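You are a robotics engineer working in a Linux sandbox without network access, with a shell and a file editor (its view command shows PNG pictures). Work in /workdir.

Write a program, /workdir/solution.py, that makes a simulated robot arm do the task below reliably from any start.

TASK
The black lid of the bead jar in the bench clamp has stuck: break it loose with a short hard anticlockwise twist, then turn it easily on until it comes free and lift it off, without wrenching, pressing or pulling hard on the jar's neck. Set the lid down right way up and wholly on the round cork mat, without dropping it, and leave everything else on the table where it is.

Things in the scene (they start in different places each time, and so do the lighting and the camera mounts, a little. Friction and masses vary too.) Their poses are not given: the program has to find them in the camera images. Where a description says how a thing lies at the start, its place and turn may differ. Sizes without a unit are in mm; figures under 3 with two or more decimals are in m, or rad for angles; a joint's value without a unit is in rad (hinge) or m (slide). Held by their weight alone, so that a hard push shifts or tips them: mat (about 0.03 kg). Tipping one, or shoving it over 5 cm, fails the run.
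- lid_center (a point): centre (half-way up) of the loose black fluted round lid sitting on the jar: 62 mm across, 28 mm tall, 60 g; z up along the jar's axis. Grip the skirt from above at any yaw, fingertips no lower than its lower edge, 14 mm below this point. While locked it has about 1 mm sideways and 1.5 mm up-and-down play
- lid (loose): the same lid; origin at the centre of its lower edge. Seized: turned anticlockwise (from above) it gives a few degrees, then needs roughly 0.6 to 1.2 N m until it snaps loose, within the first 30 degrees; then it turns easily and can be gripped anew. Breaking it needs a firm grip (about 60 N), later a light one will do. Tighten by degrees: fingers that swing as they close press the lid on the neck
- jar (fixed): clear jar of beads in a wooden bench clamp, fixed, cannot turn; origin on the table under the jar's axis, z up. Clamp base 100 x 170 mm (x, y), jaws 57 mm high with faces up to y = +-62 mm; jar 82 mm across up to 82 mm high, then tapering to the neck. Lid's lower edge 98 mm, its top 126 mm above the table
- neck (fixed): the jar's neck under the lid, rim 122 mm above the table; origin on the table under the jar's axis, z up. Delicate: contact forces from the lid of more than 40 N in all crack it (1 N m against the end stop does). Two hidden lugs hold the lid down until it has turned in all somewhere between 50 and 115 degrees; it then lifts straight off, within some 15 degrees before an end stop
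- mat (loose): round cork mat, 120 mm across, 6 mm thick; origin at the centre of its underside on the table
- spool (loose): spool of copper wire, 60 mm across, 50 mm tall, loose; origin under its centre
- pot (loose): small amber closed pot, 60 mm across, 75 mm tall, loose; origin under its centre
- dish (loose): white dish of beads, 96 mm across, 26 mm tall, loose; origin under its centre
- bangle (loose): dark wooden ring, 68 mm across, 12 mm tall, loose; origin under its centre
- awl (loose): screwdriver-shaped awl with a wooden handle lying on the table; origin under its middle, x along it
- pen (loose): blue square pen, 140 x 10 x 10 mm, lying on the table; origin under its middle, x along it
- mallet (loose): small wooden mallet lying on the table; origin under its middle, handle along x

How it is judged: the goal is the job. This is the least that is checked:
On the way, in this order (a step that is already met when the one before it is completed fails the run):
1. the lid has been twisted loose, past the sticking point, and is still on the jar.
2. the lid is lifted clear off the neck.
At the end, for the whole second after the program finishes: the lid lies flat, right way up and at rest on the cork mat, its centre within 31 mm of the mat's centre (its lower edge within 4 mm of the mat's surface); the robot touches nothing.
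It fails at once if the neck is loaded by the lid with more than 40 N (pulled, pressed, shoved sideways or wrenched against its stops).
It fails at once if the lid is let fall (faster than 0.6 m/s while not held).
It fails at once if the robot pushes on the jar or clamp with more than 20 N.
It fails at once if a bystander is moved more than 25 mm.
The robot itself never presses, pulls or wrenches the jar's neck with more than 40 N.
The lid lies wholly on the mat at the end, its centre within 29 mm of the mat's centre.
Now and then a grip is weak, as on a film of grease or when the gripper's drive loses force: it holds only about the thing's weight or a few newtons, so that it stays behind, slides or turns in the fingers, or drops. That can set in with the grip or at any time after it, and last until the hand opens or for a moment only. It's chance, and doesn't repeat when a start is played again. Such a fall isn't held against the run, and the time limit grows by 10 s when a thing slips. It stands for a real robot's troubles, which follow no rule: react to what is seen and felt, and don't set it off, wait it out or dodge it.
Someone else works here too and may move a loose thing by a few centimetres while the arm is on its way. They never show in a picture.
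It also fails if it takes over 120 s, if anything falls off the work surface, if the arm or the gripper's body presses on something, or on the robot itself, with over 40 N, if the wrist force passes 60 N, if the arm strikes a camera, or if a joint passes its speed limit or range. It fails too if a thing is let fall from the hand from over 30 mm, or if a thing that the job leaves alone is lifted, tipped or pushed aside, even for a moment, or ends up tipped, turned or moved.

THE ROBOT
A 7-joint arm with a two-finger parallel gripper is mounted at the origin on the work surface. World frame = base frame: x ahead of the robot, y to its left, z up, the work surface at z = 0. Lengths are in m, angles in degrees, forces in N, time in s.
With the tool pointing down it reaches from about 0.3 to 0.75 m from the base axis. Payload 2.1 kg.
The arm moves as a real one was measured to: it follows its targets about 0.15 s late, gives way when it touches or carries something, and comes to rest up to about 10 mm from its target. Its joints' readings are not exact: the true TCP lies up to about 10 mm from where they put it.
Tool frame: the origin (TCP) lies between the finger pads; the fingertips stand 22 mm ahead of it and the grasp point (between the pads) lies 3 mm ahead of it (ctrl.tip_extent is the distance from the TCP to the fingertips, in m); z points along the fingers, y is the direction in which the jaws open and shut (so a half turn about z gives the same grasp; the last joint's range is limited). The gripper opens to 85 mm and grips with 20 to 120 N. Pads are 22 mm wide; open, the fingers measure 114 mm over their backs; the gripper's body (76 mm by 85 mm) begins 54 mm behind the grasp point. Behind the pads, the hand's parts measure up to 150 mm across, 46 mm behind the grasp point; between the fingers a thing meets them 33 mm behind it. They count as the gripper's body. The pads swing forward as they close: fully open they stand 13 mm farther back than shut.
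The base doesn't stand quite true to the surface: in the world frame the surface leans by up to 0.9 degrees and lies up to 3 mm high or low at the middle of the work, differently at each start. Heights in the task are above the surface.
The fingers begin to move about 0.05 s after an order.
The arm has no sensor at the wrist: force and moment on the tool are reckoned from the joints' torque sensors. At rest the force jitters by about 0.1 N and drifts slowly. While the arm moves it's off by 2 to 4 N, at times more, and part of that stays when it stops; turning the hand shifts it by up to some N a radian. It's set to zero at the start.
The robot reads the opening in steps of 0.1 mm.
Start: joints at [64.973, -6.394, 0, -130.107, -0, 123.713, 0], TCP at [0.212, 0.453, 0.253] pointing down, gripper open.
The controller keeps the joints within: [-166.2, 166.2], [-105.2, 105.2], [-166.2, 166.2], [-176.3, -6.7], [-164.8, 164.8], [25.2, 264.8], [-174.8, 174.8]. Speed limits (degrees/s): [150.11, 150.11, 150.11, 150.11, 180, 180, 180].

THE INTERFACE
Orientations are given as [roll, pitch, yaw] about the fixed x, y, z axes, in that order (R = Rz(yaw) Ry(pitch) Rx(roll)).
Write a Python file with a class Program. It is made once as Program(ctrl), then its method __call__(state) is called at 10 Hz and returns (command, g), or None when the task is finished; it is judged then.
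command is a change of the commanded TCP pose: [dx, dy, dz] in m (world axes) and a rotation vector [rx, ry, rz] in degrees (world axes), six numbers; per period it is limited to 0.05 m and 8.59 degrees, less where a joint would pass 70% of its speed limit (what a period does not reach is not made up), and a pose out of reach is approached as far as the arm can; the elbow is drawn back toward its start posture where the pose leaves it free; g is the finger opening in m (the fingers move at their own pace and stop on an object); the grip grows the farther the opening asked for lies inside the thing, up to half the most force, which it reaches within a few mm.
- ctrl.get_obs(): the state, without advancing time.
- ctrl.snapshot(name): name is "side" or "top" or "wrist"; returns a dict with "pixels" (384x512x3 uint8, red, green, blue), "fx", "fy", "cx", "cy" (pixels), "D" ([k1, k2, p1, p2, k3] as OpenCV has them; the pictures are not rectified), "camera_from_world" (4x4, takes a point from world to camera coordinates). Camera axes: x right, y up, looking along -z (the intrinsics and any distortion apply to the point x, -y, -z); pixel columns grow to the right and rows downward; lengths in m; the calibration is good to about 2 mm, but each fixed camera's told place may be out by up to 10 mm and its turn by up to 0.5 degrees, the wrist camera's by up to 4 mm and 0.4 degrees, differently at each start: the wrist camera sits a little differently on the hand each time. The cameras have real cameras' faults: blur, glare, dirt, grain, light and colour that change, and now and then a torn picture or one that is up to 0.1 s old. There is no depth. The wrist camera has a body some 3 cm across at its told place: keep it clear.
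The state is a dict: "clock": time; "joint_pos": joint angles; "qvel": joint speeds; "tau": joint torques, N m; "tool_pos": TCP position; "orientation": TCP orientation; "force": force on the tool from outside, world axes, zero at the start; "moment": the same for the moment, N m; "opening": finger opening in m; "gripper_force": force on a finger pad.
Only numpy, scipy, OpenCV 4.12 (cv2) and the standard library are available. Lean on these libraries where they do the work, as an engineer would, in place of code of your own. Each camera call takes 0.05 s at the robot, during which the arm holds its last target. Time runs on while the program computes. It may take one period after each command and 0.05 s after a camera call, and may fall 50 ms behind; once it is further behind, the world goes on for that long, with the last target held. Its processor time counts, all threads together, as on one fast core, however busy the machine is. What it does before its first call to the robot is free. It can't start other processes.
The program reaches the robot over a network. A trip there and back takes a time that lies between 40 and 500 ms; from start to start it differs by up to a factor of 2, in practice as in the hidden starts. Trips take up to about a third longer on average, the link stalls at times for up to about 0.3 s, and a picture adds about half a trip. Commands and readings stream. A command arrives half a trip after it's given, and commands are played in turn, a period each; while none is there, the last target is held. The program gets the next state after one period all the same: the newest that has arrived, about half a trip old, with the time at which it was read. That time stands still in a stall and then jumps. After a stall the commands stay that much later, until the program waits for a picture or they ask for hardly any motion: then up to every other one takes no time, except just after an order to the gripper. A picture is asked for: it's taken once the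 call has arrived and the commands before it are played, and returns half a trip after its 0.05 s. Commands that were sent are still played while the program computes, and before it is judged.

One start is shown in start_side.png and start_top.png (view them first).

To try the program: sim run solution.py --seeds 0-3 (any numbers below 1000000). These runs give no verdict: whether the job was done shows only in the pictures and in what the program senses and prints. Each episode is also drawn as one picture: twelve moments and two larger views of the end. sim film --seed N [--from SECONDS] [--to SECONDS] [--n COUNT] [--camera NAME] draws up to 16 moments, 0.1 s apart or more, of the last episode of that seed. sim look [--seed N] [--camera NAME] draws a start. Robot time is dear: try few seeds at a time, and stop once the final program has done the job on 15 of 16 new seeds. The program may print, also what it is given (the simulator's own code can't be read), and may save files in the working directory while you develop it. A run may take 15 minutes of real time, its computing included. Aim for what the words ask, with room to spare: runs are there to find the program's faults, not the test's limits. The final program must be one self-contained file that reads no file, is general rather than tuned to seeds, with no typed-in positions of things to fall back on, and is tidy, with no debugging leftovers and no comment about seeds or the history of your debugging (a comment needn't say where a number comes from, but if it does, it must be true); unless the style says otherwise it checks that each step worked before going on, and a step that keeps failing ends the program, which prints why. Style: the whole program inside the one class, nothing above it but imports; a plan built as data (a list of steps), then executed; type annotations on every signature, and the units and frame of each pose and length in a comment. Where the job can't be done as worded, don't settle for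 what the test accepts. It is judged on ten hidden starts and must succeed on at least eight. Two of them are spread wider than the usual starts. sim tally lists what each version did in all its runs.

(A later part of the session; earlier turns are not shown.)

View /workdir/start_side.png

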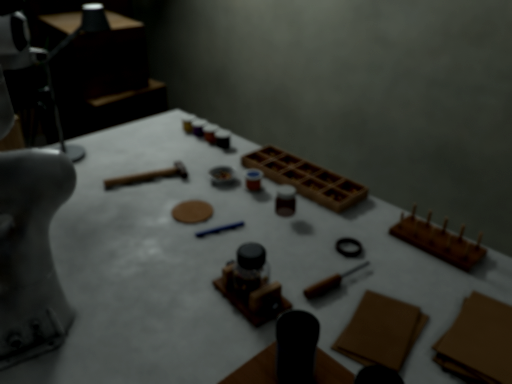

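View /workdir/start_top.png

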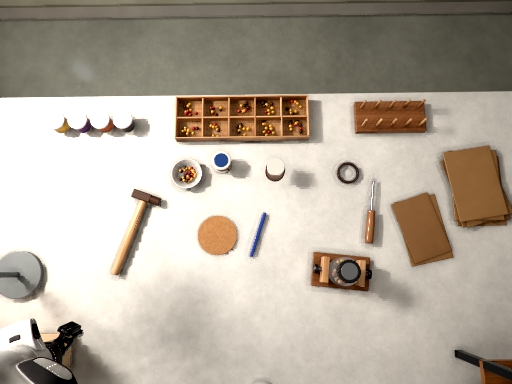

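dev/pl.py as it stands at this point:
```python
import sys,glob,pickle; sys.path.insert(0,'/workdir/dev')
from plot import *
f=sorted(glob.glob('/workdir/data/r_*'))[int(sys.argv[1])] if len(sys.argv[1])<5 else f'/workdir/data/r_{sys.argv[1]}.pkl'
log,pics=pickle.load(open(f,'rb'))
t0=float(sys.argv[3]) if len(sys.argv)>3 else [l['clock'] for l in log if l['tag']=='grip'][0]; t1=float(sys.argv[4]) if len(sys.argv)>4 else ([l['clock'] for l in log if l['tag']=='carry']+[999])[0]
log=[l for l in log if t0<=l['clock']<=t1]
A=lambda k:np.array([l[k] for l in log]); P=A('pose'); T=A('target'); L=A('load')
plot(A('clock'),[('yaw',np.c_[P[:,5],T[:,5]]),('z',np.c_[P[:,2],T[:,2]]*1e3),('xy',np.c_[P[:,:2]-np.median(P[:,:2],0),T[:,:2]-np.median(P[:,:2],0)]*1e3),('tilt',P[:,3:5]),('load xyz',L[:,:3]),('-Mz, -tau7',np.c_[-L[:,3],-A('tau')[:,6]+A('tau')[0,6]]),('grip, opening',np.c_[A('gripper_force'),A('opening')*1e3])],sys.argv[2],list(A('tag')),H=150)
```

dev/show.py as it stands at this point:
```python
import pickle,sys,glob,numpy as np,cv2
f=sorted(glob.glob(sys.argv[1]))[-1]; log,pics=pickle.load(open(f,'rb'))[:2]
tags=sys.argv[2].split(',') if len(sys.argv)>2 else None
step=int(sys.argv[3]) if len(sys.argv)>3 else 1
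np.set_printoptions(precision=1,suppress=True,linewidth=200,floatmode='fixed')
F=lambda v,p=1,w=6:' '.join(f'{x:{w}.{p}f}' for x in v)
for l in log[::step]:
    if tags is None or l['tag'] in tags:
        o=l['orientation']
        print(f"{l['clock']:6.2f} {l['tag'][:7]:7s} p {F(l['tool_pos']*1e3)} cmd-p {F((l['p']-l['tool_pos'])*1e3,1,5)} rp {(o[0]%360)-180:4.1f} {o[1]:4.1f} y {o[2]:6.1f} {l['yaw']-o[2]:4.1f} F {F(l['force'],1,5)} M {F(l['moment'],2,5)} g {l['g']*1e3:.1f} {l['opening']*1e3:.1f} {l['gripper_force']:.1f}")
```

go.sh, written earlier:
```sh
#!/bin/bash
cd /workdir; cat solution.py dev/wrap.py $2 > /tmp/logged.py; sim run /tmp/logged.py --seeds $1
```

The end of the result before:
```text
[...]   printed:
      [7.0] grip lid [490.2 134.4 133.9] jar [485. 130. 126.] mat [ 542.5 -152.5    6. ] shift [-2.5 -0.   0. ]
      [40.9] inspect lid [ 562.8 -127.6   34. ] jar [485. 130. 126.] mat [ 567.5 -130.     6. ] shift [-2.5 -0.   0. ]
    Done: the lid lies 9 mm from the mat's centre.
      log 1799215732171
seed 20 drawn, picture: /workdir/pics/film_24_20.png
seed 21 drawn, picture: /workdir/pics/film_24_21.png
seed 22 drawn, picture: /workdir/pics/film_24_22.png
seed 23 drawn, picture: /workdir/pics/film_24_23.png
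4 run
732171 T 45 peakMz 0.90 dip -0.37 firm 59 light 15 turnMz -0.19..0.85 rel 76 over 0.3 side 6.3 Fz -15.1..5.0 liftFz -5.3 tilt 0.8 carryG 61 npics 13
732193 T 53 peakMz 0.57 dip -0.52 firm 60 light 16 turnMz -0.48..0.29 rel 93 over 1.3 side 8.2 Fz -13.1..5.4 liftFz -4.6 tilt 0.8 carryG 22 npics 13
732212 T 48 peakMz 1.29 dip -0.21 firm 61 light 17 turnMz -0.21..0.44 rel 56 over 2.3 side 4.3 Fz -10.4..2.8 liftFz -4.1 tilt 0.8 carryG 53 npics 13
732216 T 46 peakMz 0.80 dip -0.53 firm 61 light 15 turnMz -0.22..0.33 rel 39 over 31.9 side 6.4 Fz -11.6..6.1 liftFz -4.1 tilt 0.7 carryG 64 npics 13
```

```bash
cd /workdir; python3 dev/pl.py 1799215732171 /tmp/p.png 12 34; python3 dev/pl.py 1799215732216 /tmp/p2.png 12 34;  python3 - <<'E'
import pickle,numpy as np
log,pics=pickle.load(open('data/r_1799215732193.pkl','rb')); last=None
for l in log:
    k=(round(l['g']*1e3,1),round(l['gripper_force']/3))
    if k!=last: print(round(l['clock'],1),l['tag'],k[0],round(l['opening']*1e3,1),round(l['gripper_force'],1))
    last=k
E
```

View /tmp/p.png

View /tmp/p2.png

```text
0.0 sight lid 85.0 85.4 0.0
14.0 grip 80.8 85.0 0.0
14.1 grip 76.6 85.0 0.0
14.2 grip 72.4 85.0 0.0
14.3 grip 68.2 85.0 0.0
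14.4 grip 64.0 85.0 0.0
14.5 grip 63.5 81.9 0.0
14.6 grip 62.9 79.4 0.0
14.7 grip 62.4 73.4 0.0
14.8 grip 61.8 68.8 0.0
14.9 grip 61.3 64.6 0.0
15.2 grip 61.3 62.4 1.6
15.3 grip 61.3 62.0 8.8
15.4 grip 61.3 61.7 17.0
15.7 break loose 61.0 61.7 18.3
15.8 break loose 60.7 61.7 18.3
15.9 break loose 60.4 61.7 18.3
16.0 break loose 60.2 61.7 18.3
16.1 break loose 59.9 61.7 18.3
16.2 break loose 59.6 61.5 23.6
16.3 break loose 59.3 61.2 29.1
16.4 break loose 59.3 61.0 35.1
16.5 break loose 59.3 60.9 40.9
16.6 break loose 59.3 60.7 47.0
16.8 break loose 59.3 60.4 59.6
20.0 turn free 60.3 60.4 59.7
20.1 turn free 61.3 60.4 59.7
20.5 turn free 61.3 60.9 39.7
20.7 turn free 61.3 61.5 23.6
20.8 turn free 61.5 61.5 23.6
21.0 turn free 61.6 61.5 23.6
21.4 turn free 61.6 61.6 20.2
21.5 turn free 61.6 61.7 16.6
21.6 turn free 61.6 61.7 16.4
34.1 carry 59.0 61.7 15.7
34.5 carry 59.0 60.7 46.9
34.6 carry 59.0 60.2 64.6
35.4 carry 59.0 61.3 21.7
35.5 carry 59.0 60.2 64.6
47.4 inspect 60.2 60.2 65.1
47.5 inspect 61.4 60.2 65.2
47.6 inspect 62.6 60.2 65.3
47.7 inspect 63.8 60.2 65.5
47.8 inspect 65.0 60.2 65.6
47.9 inspect 85.0 60.4 59.5
48.0 inspect 85.0 61.5 20.6
48.1 inspect 85.0 62.5 0.1
```

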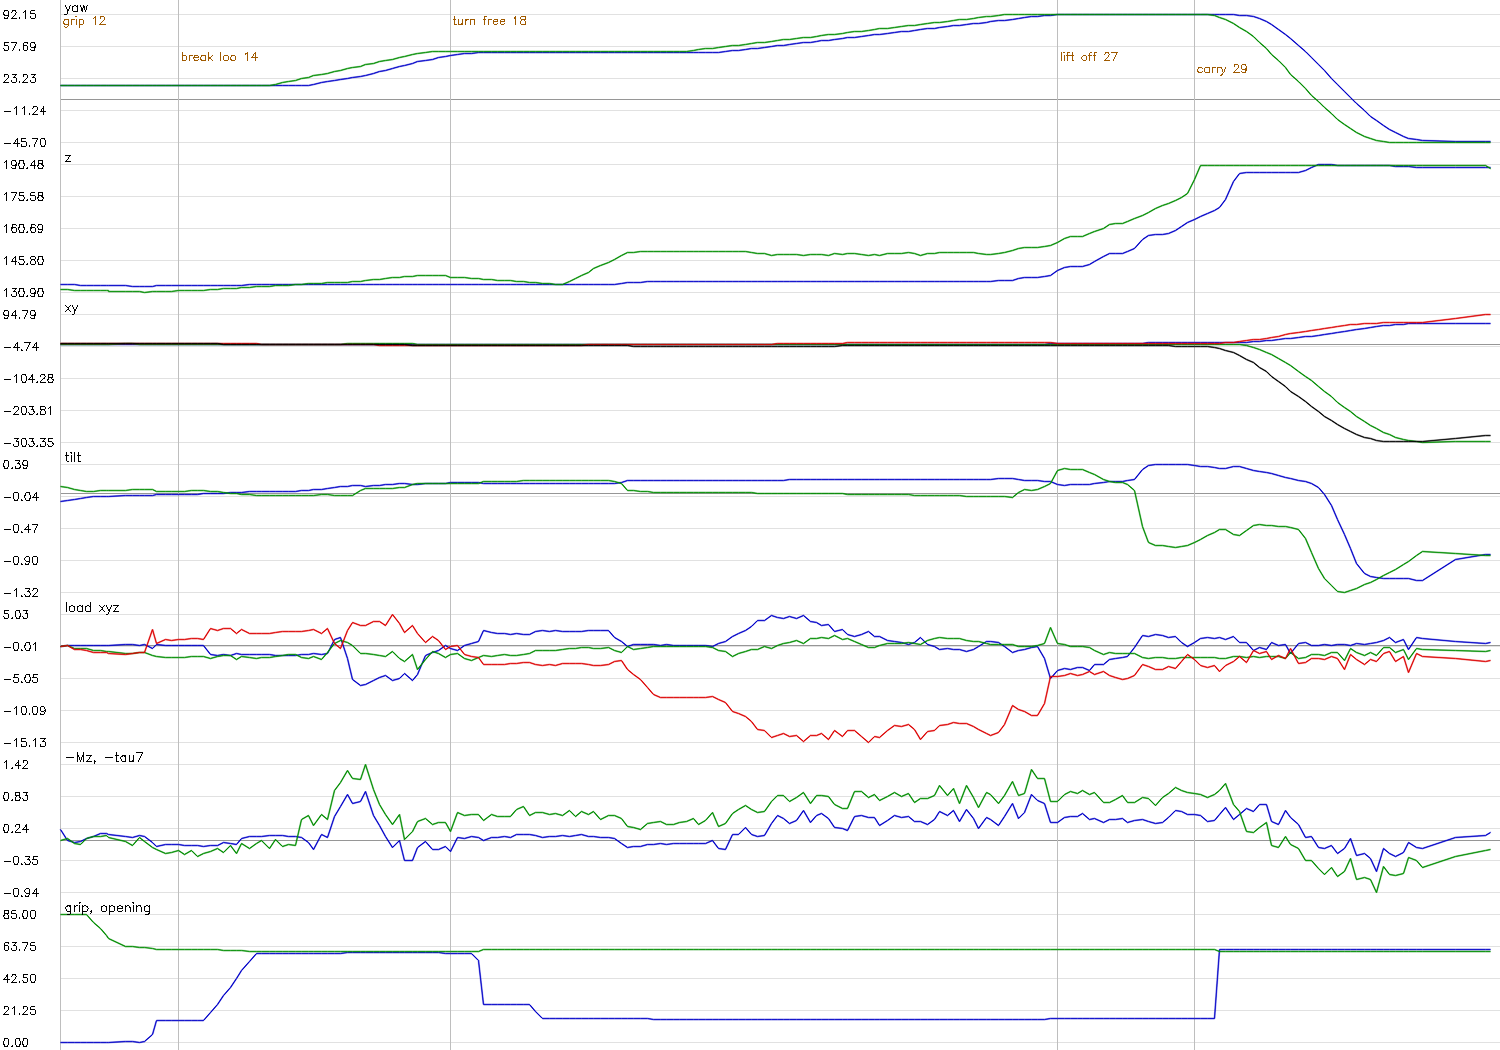

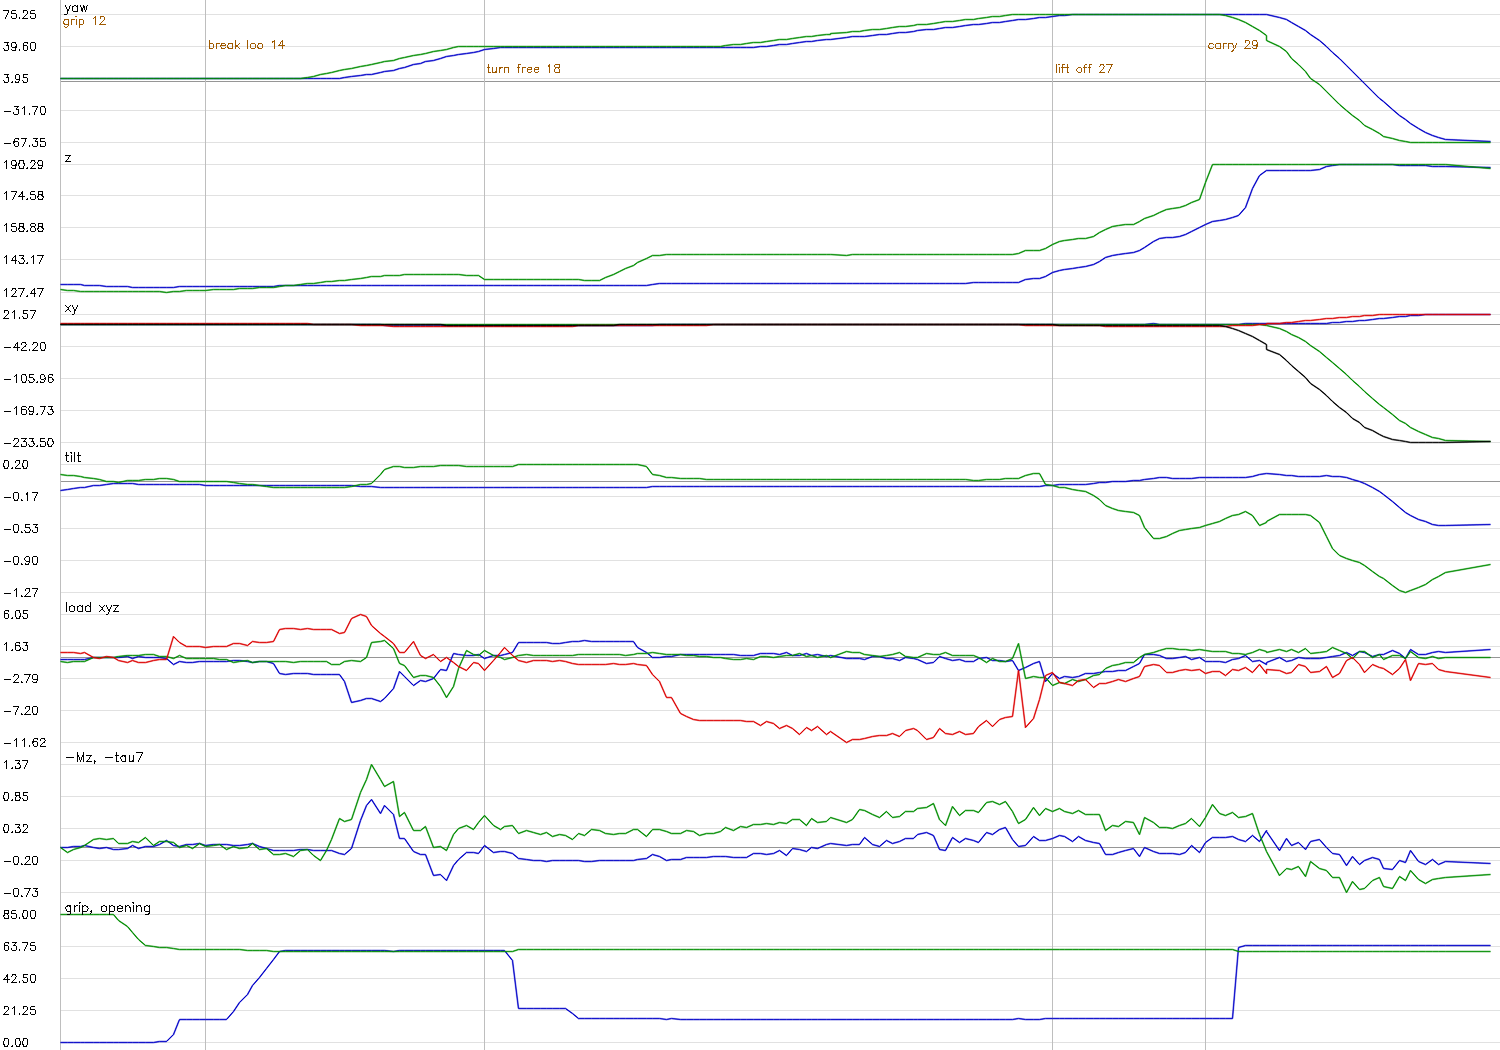

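```bash
cd /workdir; sim run solution.py --seeds 100-107
```

```text
seed 100: ran (49.9 s, 0.07 s of it while the program computed)
  peaks (forces smoothed over 0.04 s; joint_speed as a share of its limit): {'wrist_N': 12.05, 'joint_speed': 0.41}
  printed:
    Done: the lid lies 6 mm from the mat's centre.
seed 101: ran (55.29 s, 0.07 s of it while the program computed)
  peaks (forces smoothed over 0.04 s; joint_speed as a share of its limit): {'wrist_N': 14.53, 'joint_speed': 0.4}
  printed:
    Done: the lid lies 8 mm from the mat's centre.
seed 102: ran (48.73 s, 0.06 s of it while the program computed)
  peaks (forces smoothed over 0.04 s; joint_speed as a share of its limit): {'wrist_N': 8.94, 'joint_speed': 0.43}; upsets: ['mat was moved 26 mm at 31.1 s']
  printed:
    Done: the lid lies 8 mm from the mat's centre.
seed 103: ran (57.63 s, 0.07 s of it while the program computed)
  peaks (forces smoothed over 0.04 s; joint_speed as a share of its limit): {'wrist_N': 11.61, 'joint_speed': 0.4}; upsets: ['mat was moved 18 mm at 38.4 s']
  printed:
    Done: the lid lies 3 mm from the mat's centre.
seed 104: ran (53.28 s, 0.07 s of it while the program computed)
  peaks (forces smoothed over 0.04 s; joint_speed as a share of its limit): {'wrist_N': 9.36, 'joint_speed': 0.4}
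  printed:
    Done: the lid lies 6 mm from the mat's centre.
seed 105: ran (53.73 s, 0.05 s of it while the program computed)
  peaks (forces smoothed over 0.04 s; joint_speed as a share of its limit): {'wrist_N': 13.92, 'joint_speed': 0.47}; upsets: ['mat was moved 29 mm at 37.2 s']
  printed:
    Done: the lid lies 8 mm from the mat's centre.
seed 106: ran (63.45 s, 0.06 s of it while the program computed)
  peaks (forces smoothed over 0.04 s; joint_speed as a share of its limit): {'wrist_N': 13.51, 'joint_speed': 0.4}
  printed:
    19.5 s, break loose: the load on the lid is too high
    Done: the lid lies 5 mm from the mat's centre.
seed 107: ran (53.5 s, 0.05 s of it while the program computed)
  peaks (forces smoothed over 0.04 s; joint_speed as a share of its limit): {'wrist_N': 10.23, 'joint_speed': 0.4}
  printed:
    Done: the lid lies 5 mm from the mat's centre.
seed 100 drawn, picture: /workdir/pics/film_32_100.png
seed 101 drawn, picture: /workdir/pics/film_32_101.png
seed 102 drawn, picture: /workdir/pics/film_32_102.png
seed 103 drawn, picture: /workdir/pics/film_32_103.png
seed 104 drawn, picture: /workdir/pics/film_32_104.png
seed 105 drawn, picture: /workdir/pics/film_32_105.png
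seed 106 drawn, picture: /workdir/pics/film_32_106.png
seed 107 drawn, picture: /workdir/pics/film_32_107.png
8 run
```

```bash
cd /workdir; dev/go.sh 106; python3 dev/pl.py -1 /tmp/p.png; python3 dev/show.py 'data/r_*' 'break loose' | cut -c1-170 | sed -n '10,50p'
```

View /tmp/p.png

```text
seed 106: ran (49.31 s, 0.09 s of it while the program computed)
  peaks (forces smoothed over 0.04 s; joint_speed as a share of its limit): {'wrist_N': 9.85, 'joint_speed': 0.4}
  printed:
      [8.3] grip lid [599.6  28.1 131.2] jar [592.5  27.5 126. ] mat [ 522.5 -175.     6. ] shift [-1.   0.4  0. ]
      [42.7] inspect lid [ 522.1 -175.9   34. ] jar [592.5  27.5 126. ] mat [ 525.  -177.5    6. ] shift [-1.   0.4  0. ]
    Done: the lid lies 6 mm from the mat's centre.
      log 1799215933586
seed 106 drawn, picture: /workdir/pics/film_33_106.png
1 run
 18.73 break l p  601.2   27.9  129.3 cmd-p  -1.8  -1.7   3.9 rp  0.1 -0.0 y    2.9 -0.3 F   2.1  -1.8   2.3 M -0.18  0.05  0.28 g 59.4 60.8 47.5
 18.84 break l p  601.2   27.9  129.4 cmd-p  -1.9  -1.7   3.9 rp  0.1 -0.0 y    2.9 -0.3 F   1.9  -1.8   1.8 M -0.17  0.05  0.28 g 59.4 60.6 53.4
 18.93 break l p  601.2   28.0  129.5 cmd-p  -2.0  -1.8   4.0 rp  0.2 -0.0 y    2.9 -0.3 F   1.6  -1.7   2.7 M -0.16  0.10  0.26 g 59.4 60.5 59.4
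 19.03 break l p  601.2   28.0  129.5 cmd-p  -2.1  -1.8   4.1 rp  0.2 -0.0 y    2.9 -0.3 F   1.5  -1.7   2.4 M -0.16  0.11  0.27 g 59.4 60.5 59.4
 19.10 break l p  601.2   27.9  129.5 cmd-p  -2.2  -1.8   4.2 rp  0.2 -0.0 y    2.9 -0.3 F   1.6  -1.8   2.3 M -0.17  0.11  0.28 g 59.4 60.5 59.4
 19.10 break l p  601.2   27.9  129.5 cmd-p  -2.2  -1.8   4.3 rp  0.2 -0.0 y    2.9  1.2 F   1.6  -1.8   2.3 M -0.17  0.11  0.28 g 59.4 60.5 59.4
 19.31 break l p  601.2   27.9  129.5 cmd-p  -2.3  -1.9   4.4 rp  0.2 -0.0 y    2.9  2.7 F   1.5  -1.7   2.3 M -0.15  0.10  0.27 g 59.4 60.5 59.4
 19.44 break l p  601.2   27.9  129.5 cmd-p  -2.4  -1.9   4.5 rp  0.2 -0.0 y    2.9  4.2 F   1.6  -1.5   2.3 M -0.13  0.09  0.26 g 59.4 60.5 59.4
 19.53 break l p  601.2   27.9  129.5 cmd-p  -2.5  -1.9   4.6 rp  0.2 -0.0 y    2.9  5.7 F   1.6  -1.6   2.2 M -0.15  0.10  0.26 g 59.4 60.5 59.4
 19.64 break l p  601.3   27.9  129.5 cmd-p  -2.5  -1.9   4.7 rp  0.2 -0.0 y    2.9  7.2 F   1.6  -1.6   2.0 M -0.13  0.08  0.24 g 59.4 60.5 59.4
 19.72 break l p  601.2   27.9  129.5 cmd-p  -2.6  -1.9   4.8 rp  0.2 -0.0 y    2.9  8.7 F   1.5  -1.6   2.0 M -0.14  0.10  0.26 g 59.4 60.5 59.4
 19.84 break l p  601.2   28.0  129.5 cmd-p  -2.7  -2.0   4.9 rp  0.2 -0.0 y    3.0 10.2 F   1.8  -2.3   2.1 M -0.23  0.09  0.30 g 59.4 60.5 59.5
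 19.93 break l p  601.2   28.1  129.5 cmd-p  -2.7  -2.2   4.9 rp  0.1 -0.0 y    3.6 11.1 F   2.0  -0.3   1.8 M -0.08  0.05  0.08 g 59.4 60.5 59.5
 20.02 break l p  601.2   28.3  129.5 cmd-p  -2.7  -2.4   5.0 rp  0.1 -0.0 y    4.6 11.5 F   2.8  -0.7   1.6 M -0.09 -0.03  0.19 g 59.4 60.5 59.4
 20.12 break l p  601.2   28.4  129.5 cmd-p  -2.8  -2.5   5.0 rp  0.1 -0.0 y    5.9 11.7 F   1.9  -2.3   1.2 M -0.17 -0.00  0.33 g 59.4 60.5 59.4
 20.22 break l p  601.2   28.6  129.5 cmd-p  -3.0  -2.7   5.1 rp  0.1 -0.0 y    7.2 11.9 F   0.5  -1.6   2.3 M -0.09  0.46  0.29 g 59.4 60.5 59.4
 20.31 break l p  601.2   29.2  129.6 cmd-p  -3.1  -3.3   5.0 rp  0.2 -0.1 y    8.5 12.1 F   1.0  -0.4   1.0 M -0.04  0.18  0.02 g 59.4 60.5 59.4
 20.40 break l p  601.2   29.3  129.6 cmd-p  -3.0  -3.3   4.9 rp  0.2 -0.1 y    9.5 12.6 F   2.4  -0.4  -0.0 M  0.14 -0.22 -0.25 g 59.4 60.5 59.4
 20.50 break l p  601.2   29.5  129.6 cmd-p  -2.9  -3.3   4.8 rp  0.3 -0.1 y   10.4 13.2 F   3.2   0.7  -0.2 M  0.40 -0.48 -0.60 g 59.4 60.5 59.5
 20.63 break l p  601.2   30.2  129.7 cmd-p  -2.8  -4.0   4.6 rp  0.4 -0.1 y   11.8 13.4 F   3.2  -0.9  -0.1 M -0.12 -0.37 -0.47 g 59.4 60.4 59.6
 20.73 break l p  600.9   30.4  129.8 cmd-p  -2.8  -4.2   4.6 rp  0.4 -0.1 y   13.3 13.4 F  -0.1  -0.7   1.5 M  0.19  0.55 -0.47 g 59.4 60.4 59.7
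 20.83 break l p  600.7   30.4  129.7 cmd-p  -2.8  -3.9   4.7 rp  0.5 -0.1 y   14.5 13.6 F  -1.2   1.3   1.9 M  0.39  0.78 -0.85 g 59.4 60.4 59.7
 20.93 break l p  600.6   30.4  129.7 cmd-p  -2.9  -3.7   4.6 rp  0.5 -0.1 y   15.9 13.8 F  -0.2   1.2  -0.3 M  0.42  0.35 -0.54 g 59.4 60.4 59.6
 21.03 break l p  600.6   30.4  129.7 cmd-p  -3.1  -3.5   4.5 rp  0.5 -0.2 y   18.0 13.2 F  -0.9   0.7  -0.7 M  0.36  0.37 -0.28 g 59.4 60.4 59.6
 21.13 break l p  600.6   30.4  129.7 cmd-p  -3.3  -3.5   4.4 rp  0.4 -0.2 y   19.9 12.7 F  -1.2  -0.5   0.3 M  0.18  0.58  0.03 g 59.4 60.4 59.6
 21.20 break l p  600.6   30.4  129.7 cmd-p  -3.6  -3.4   4.5 rp  0.4 -0.1 y   21.2 13.0 F  -0.7   0.1   1.7 M  0.17  0.72  0.14 g 59.4 60.4 59.6
 21.33 break l p  600.4   30.3  129.7 cmd-p  -3.8  -3.3   4.6 rp  0.3 -0.1 y   23.7 12.0 F  -1.3  -1.9   2.0 M -0.02  0.85  0.48 g 59.4 60.4 59.7
 21.43 break l p  600.3   30.2  129.7 cmd-p  -4.0  -3.2   4.7 rp  0.2 -0.1 y   25.4 11.8 F  -0.2   0.1   2.6 M  0.07  0.78  0.45 g 59.4 60.4 59.6
 21.54 break l p  600.0   30.2  129.7 cmd-p  -4.1  -3.1   4.9 rp  0.2 -0.1 y   27.5 11.1 F  -1.6  -0.5   2.4 M -0.06  0.87  0.59 g 59.4 60.4 59.6
 21.63 break l p  599.8   29.8  129.7 cmd-p  -4.2  -2.7   5.0 rp  0.1 -0.0 y   29.2  9.7 F  -2.3  -0.1   1.8 M -0.07  0.91  0.50 g 59.4 60.4 59.6
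 21.74 break l p  599.7   29.4  129.6 cmd-p  -4.1  -2.3   4.8 rp  0.1  0.0 y   30.9  8.0 F   1.2  -0.4  -1.3 M -0.01 -0.16  0.35 g 59.4 60.4 59.4
 21.83 break l p  599.7   29.4  129.7 cmd-p  -4.2  -2.2   4.7 rp  0.1  0.0 y   32.0  6.9 F   0.3   0.7   0.3 M -0.07 -0.03 -0.06 g 59.4 60.4 59.5
 21.93 break l p  599.8   29.4  129.7 cmd-p  -4.2  -2.2   4.6 rp  0.1  0.0 y   33.2  5.7 F   0.2   0.3  -0.1 M  0.00 -0.17 -0.11 g 59.4 60.4 59.5
 22.03 break l p  599.8   29.4  129.7 cmd-p  -4.2  -2.2   4.6 rp  0.1 -0.0 y   34.5  4.4 F   0.4   0.5   0.3 M -0.05 -0.13 -0.10 g 59.4 60.4 59.5
```

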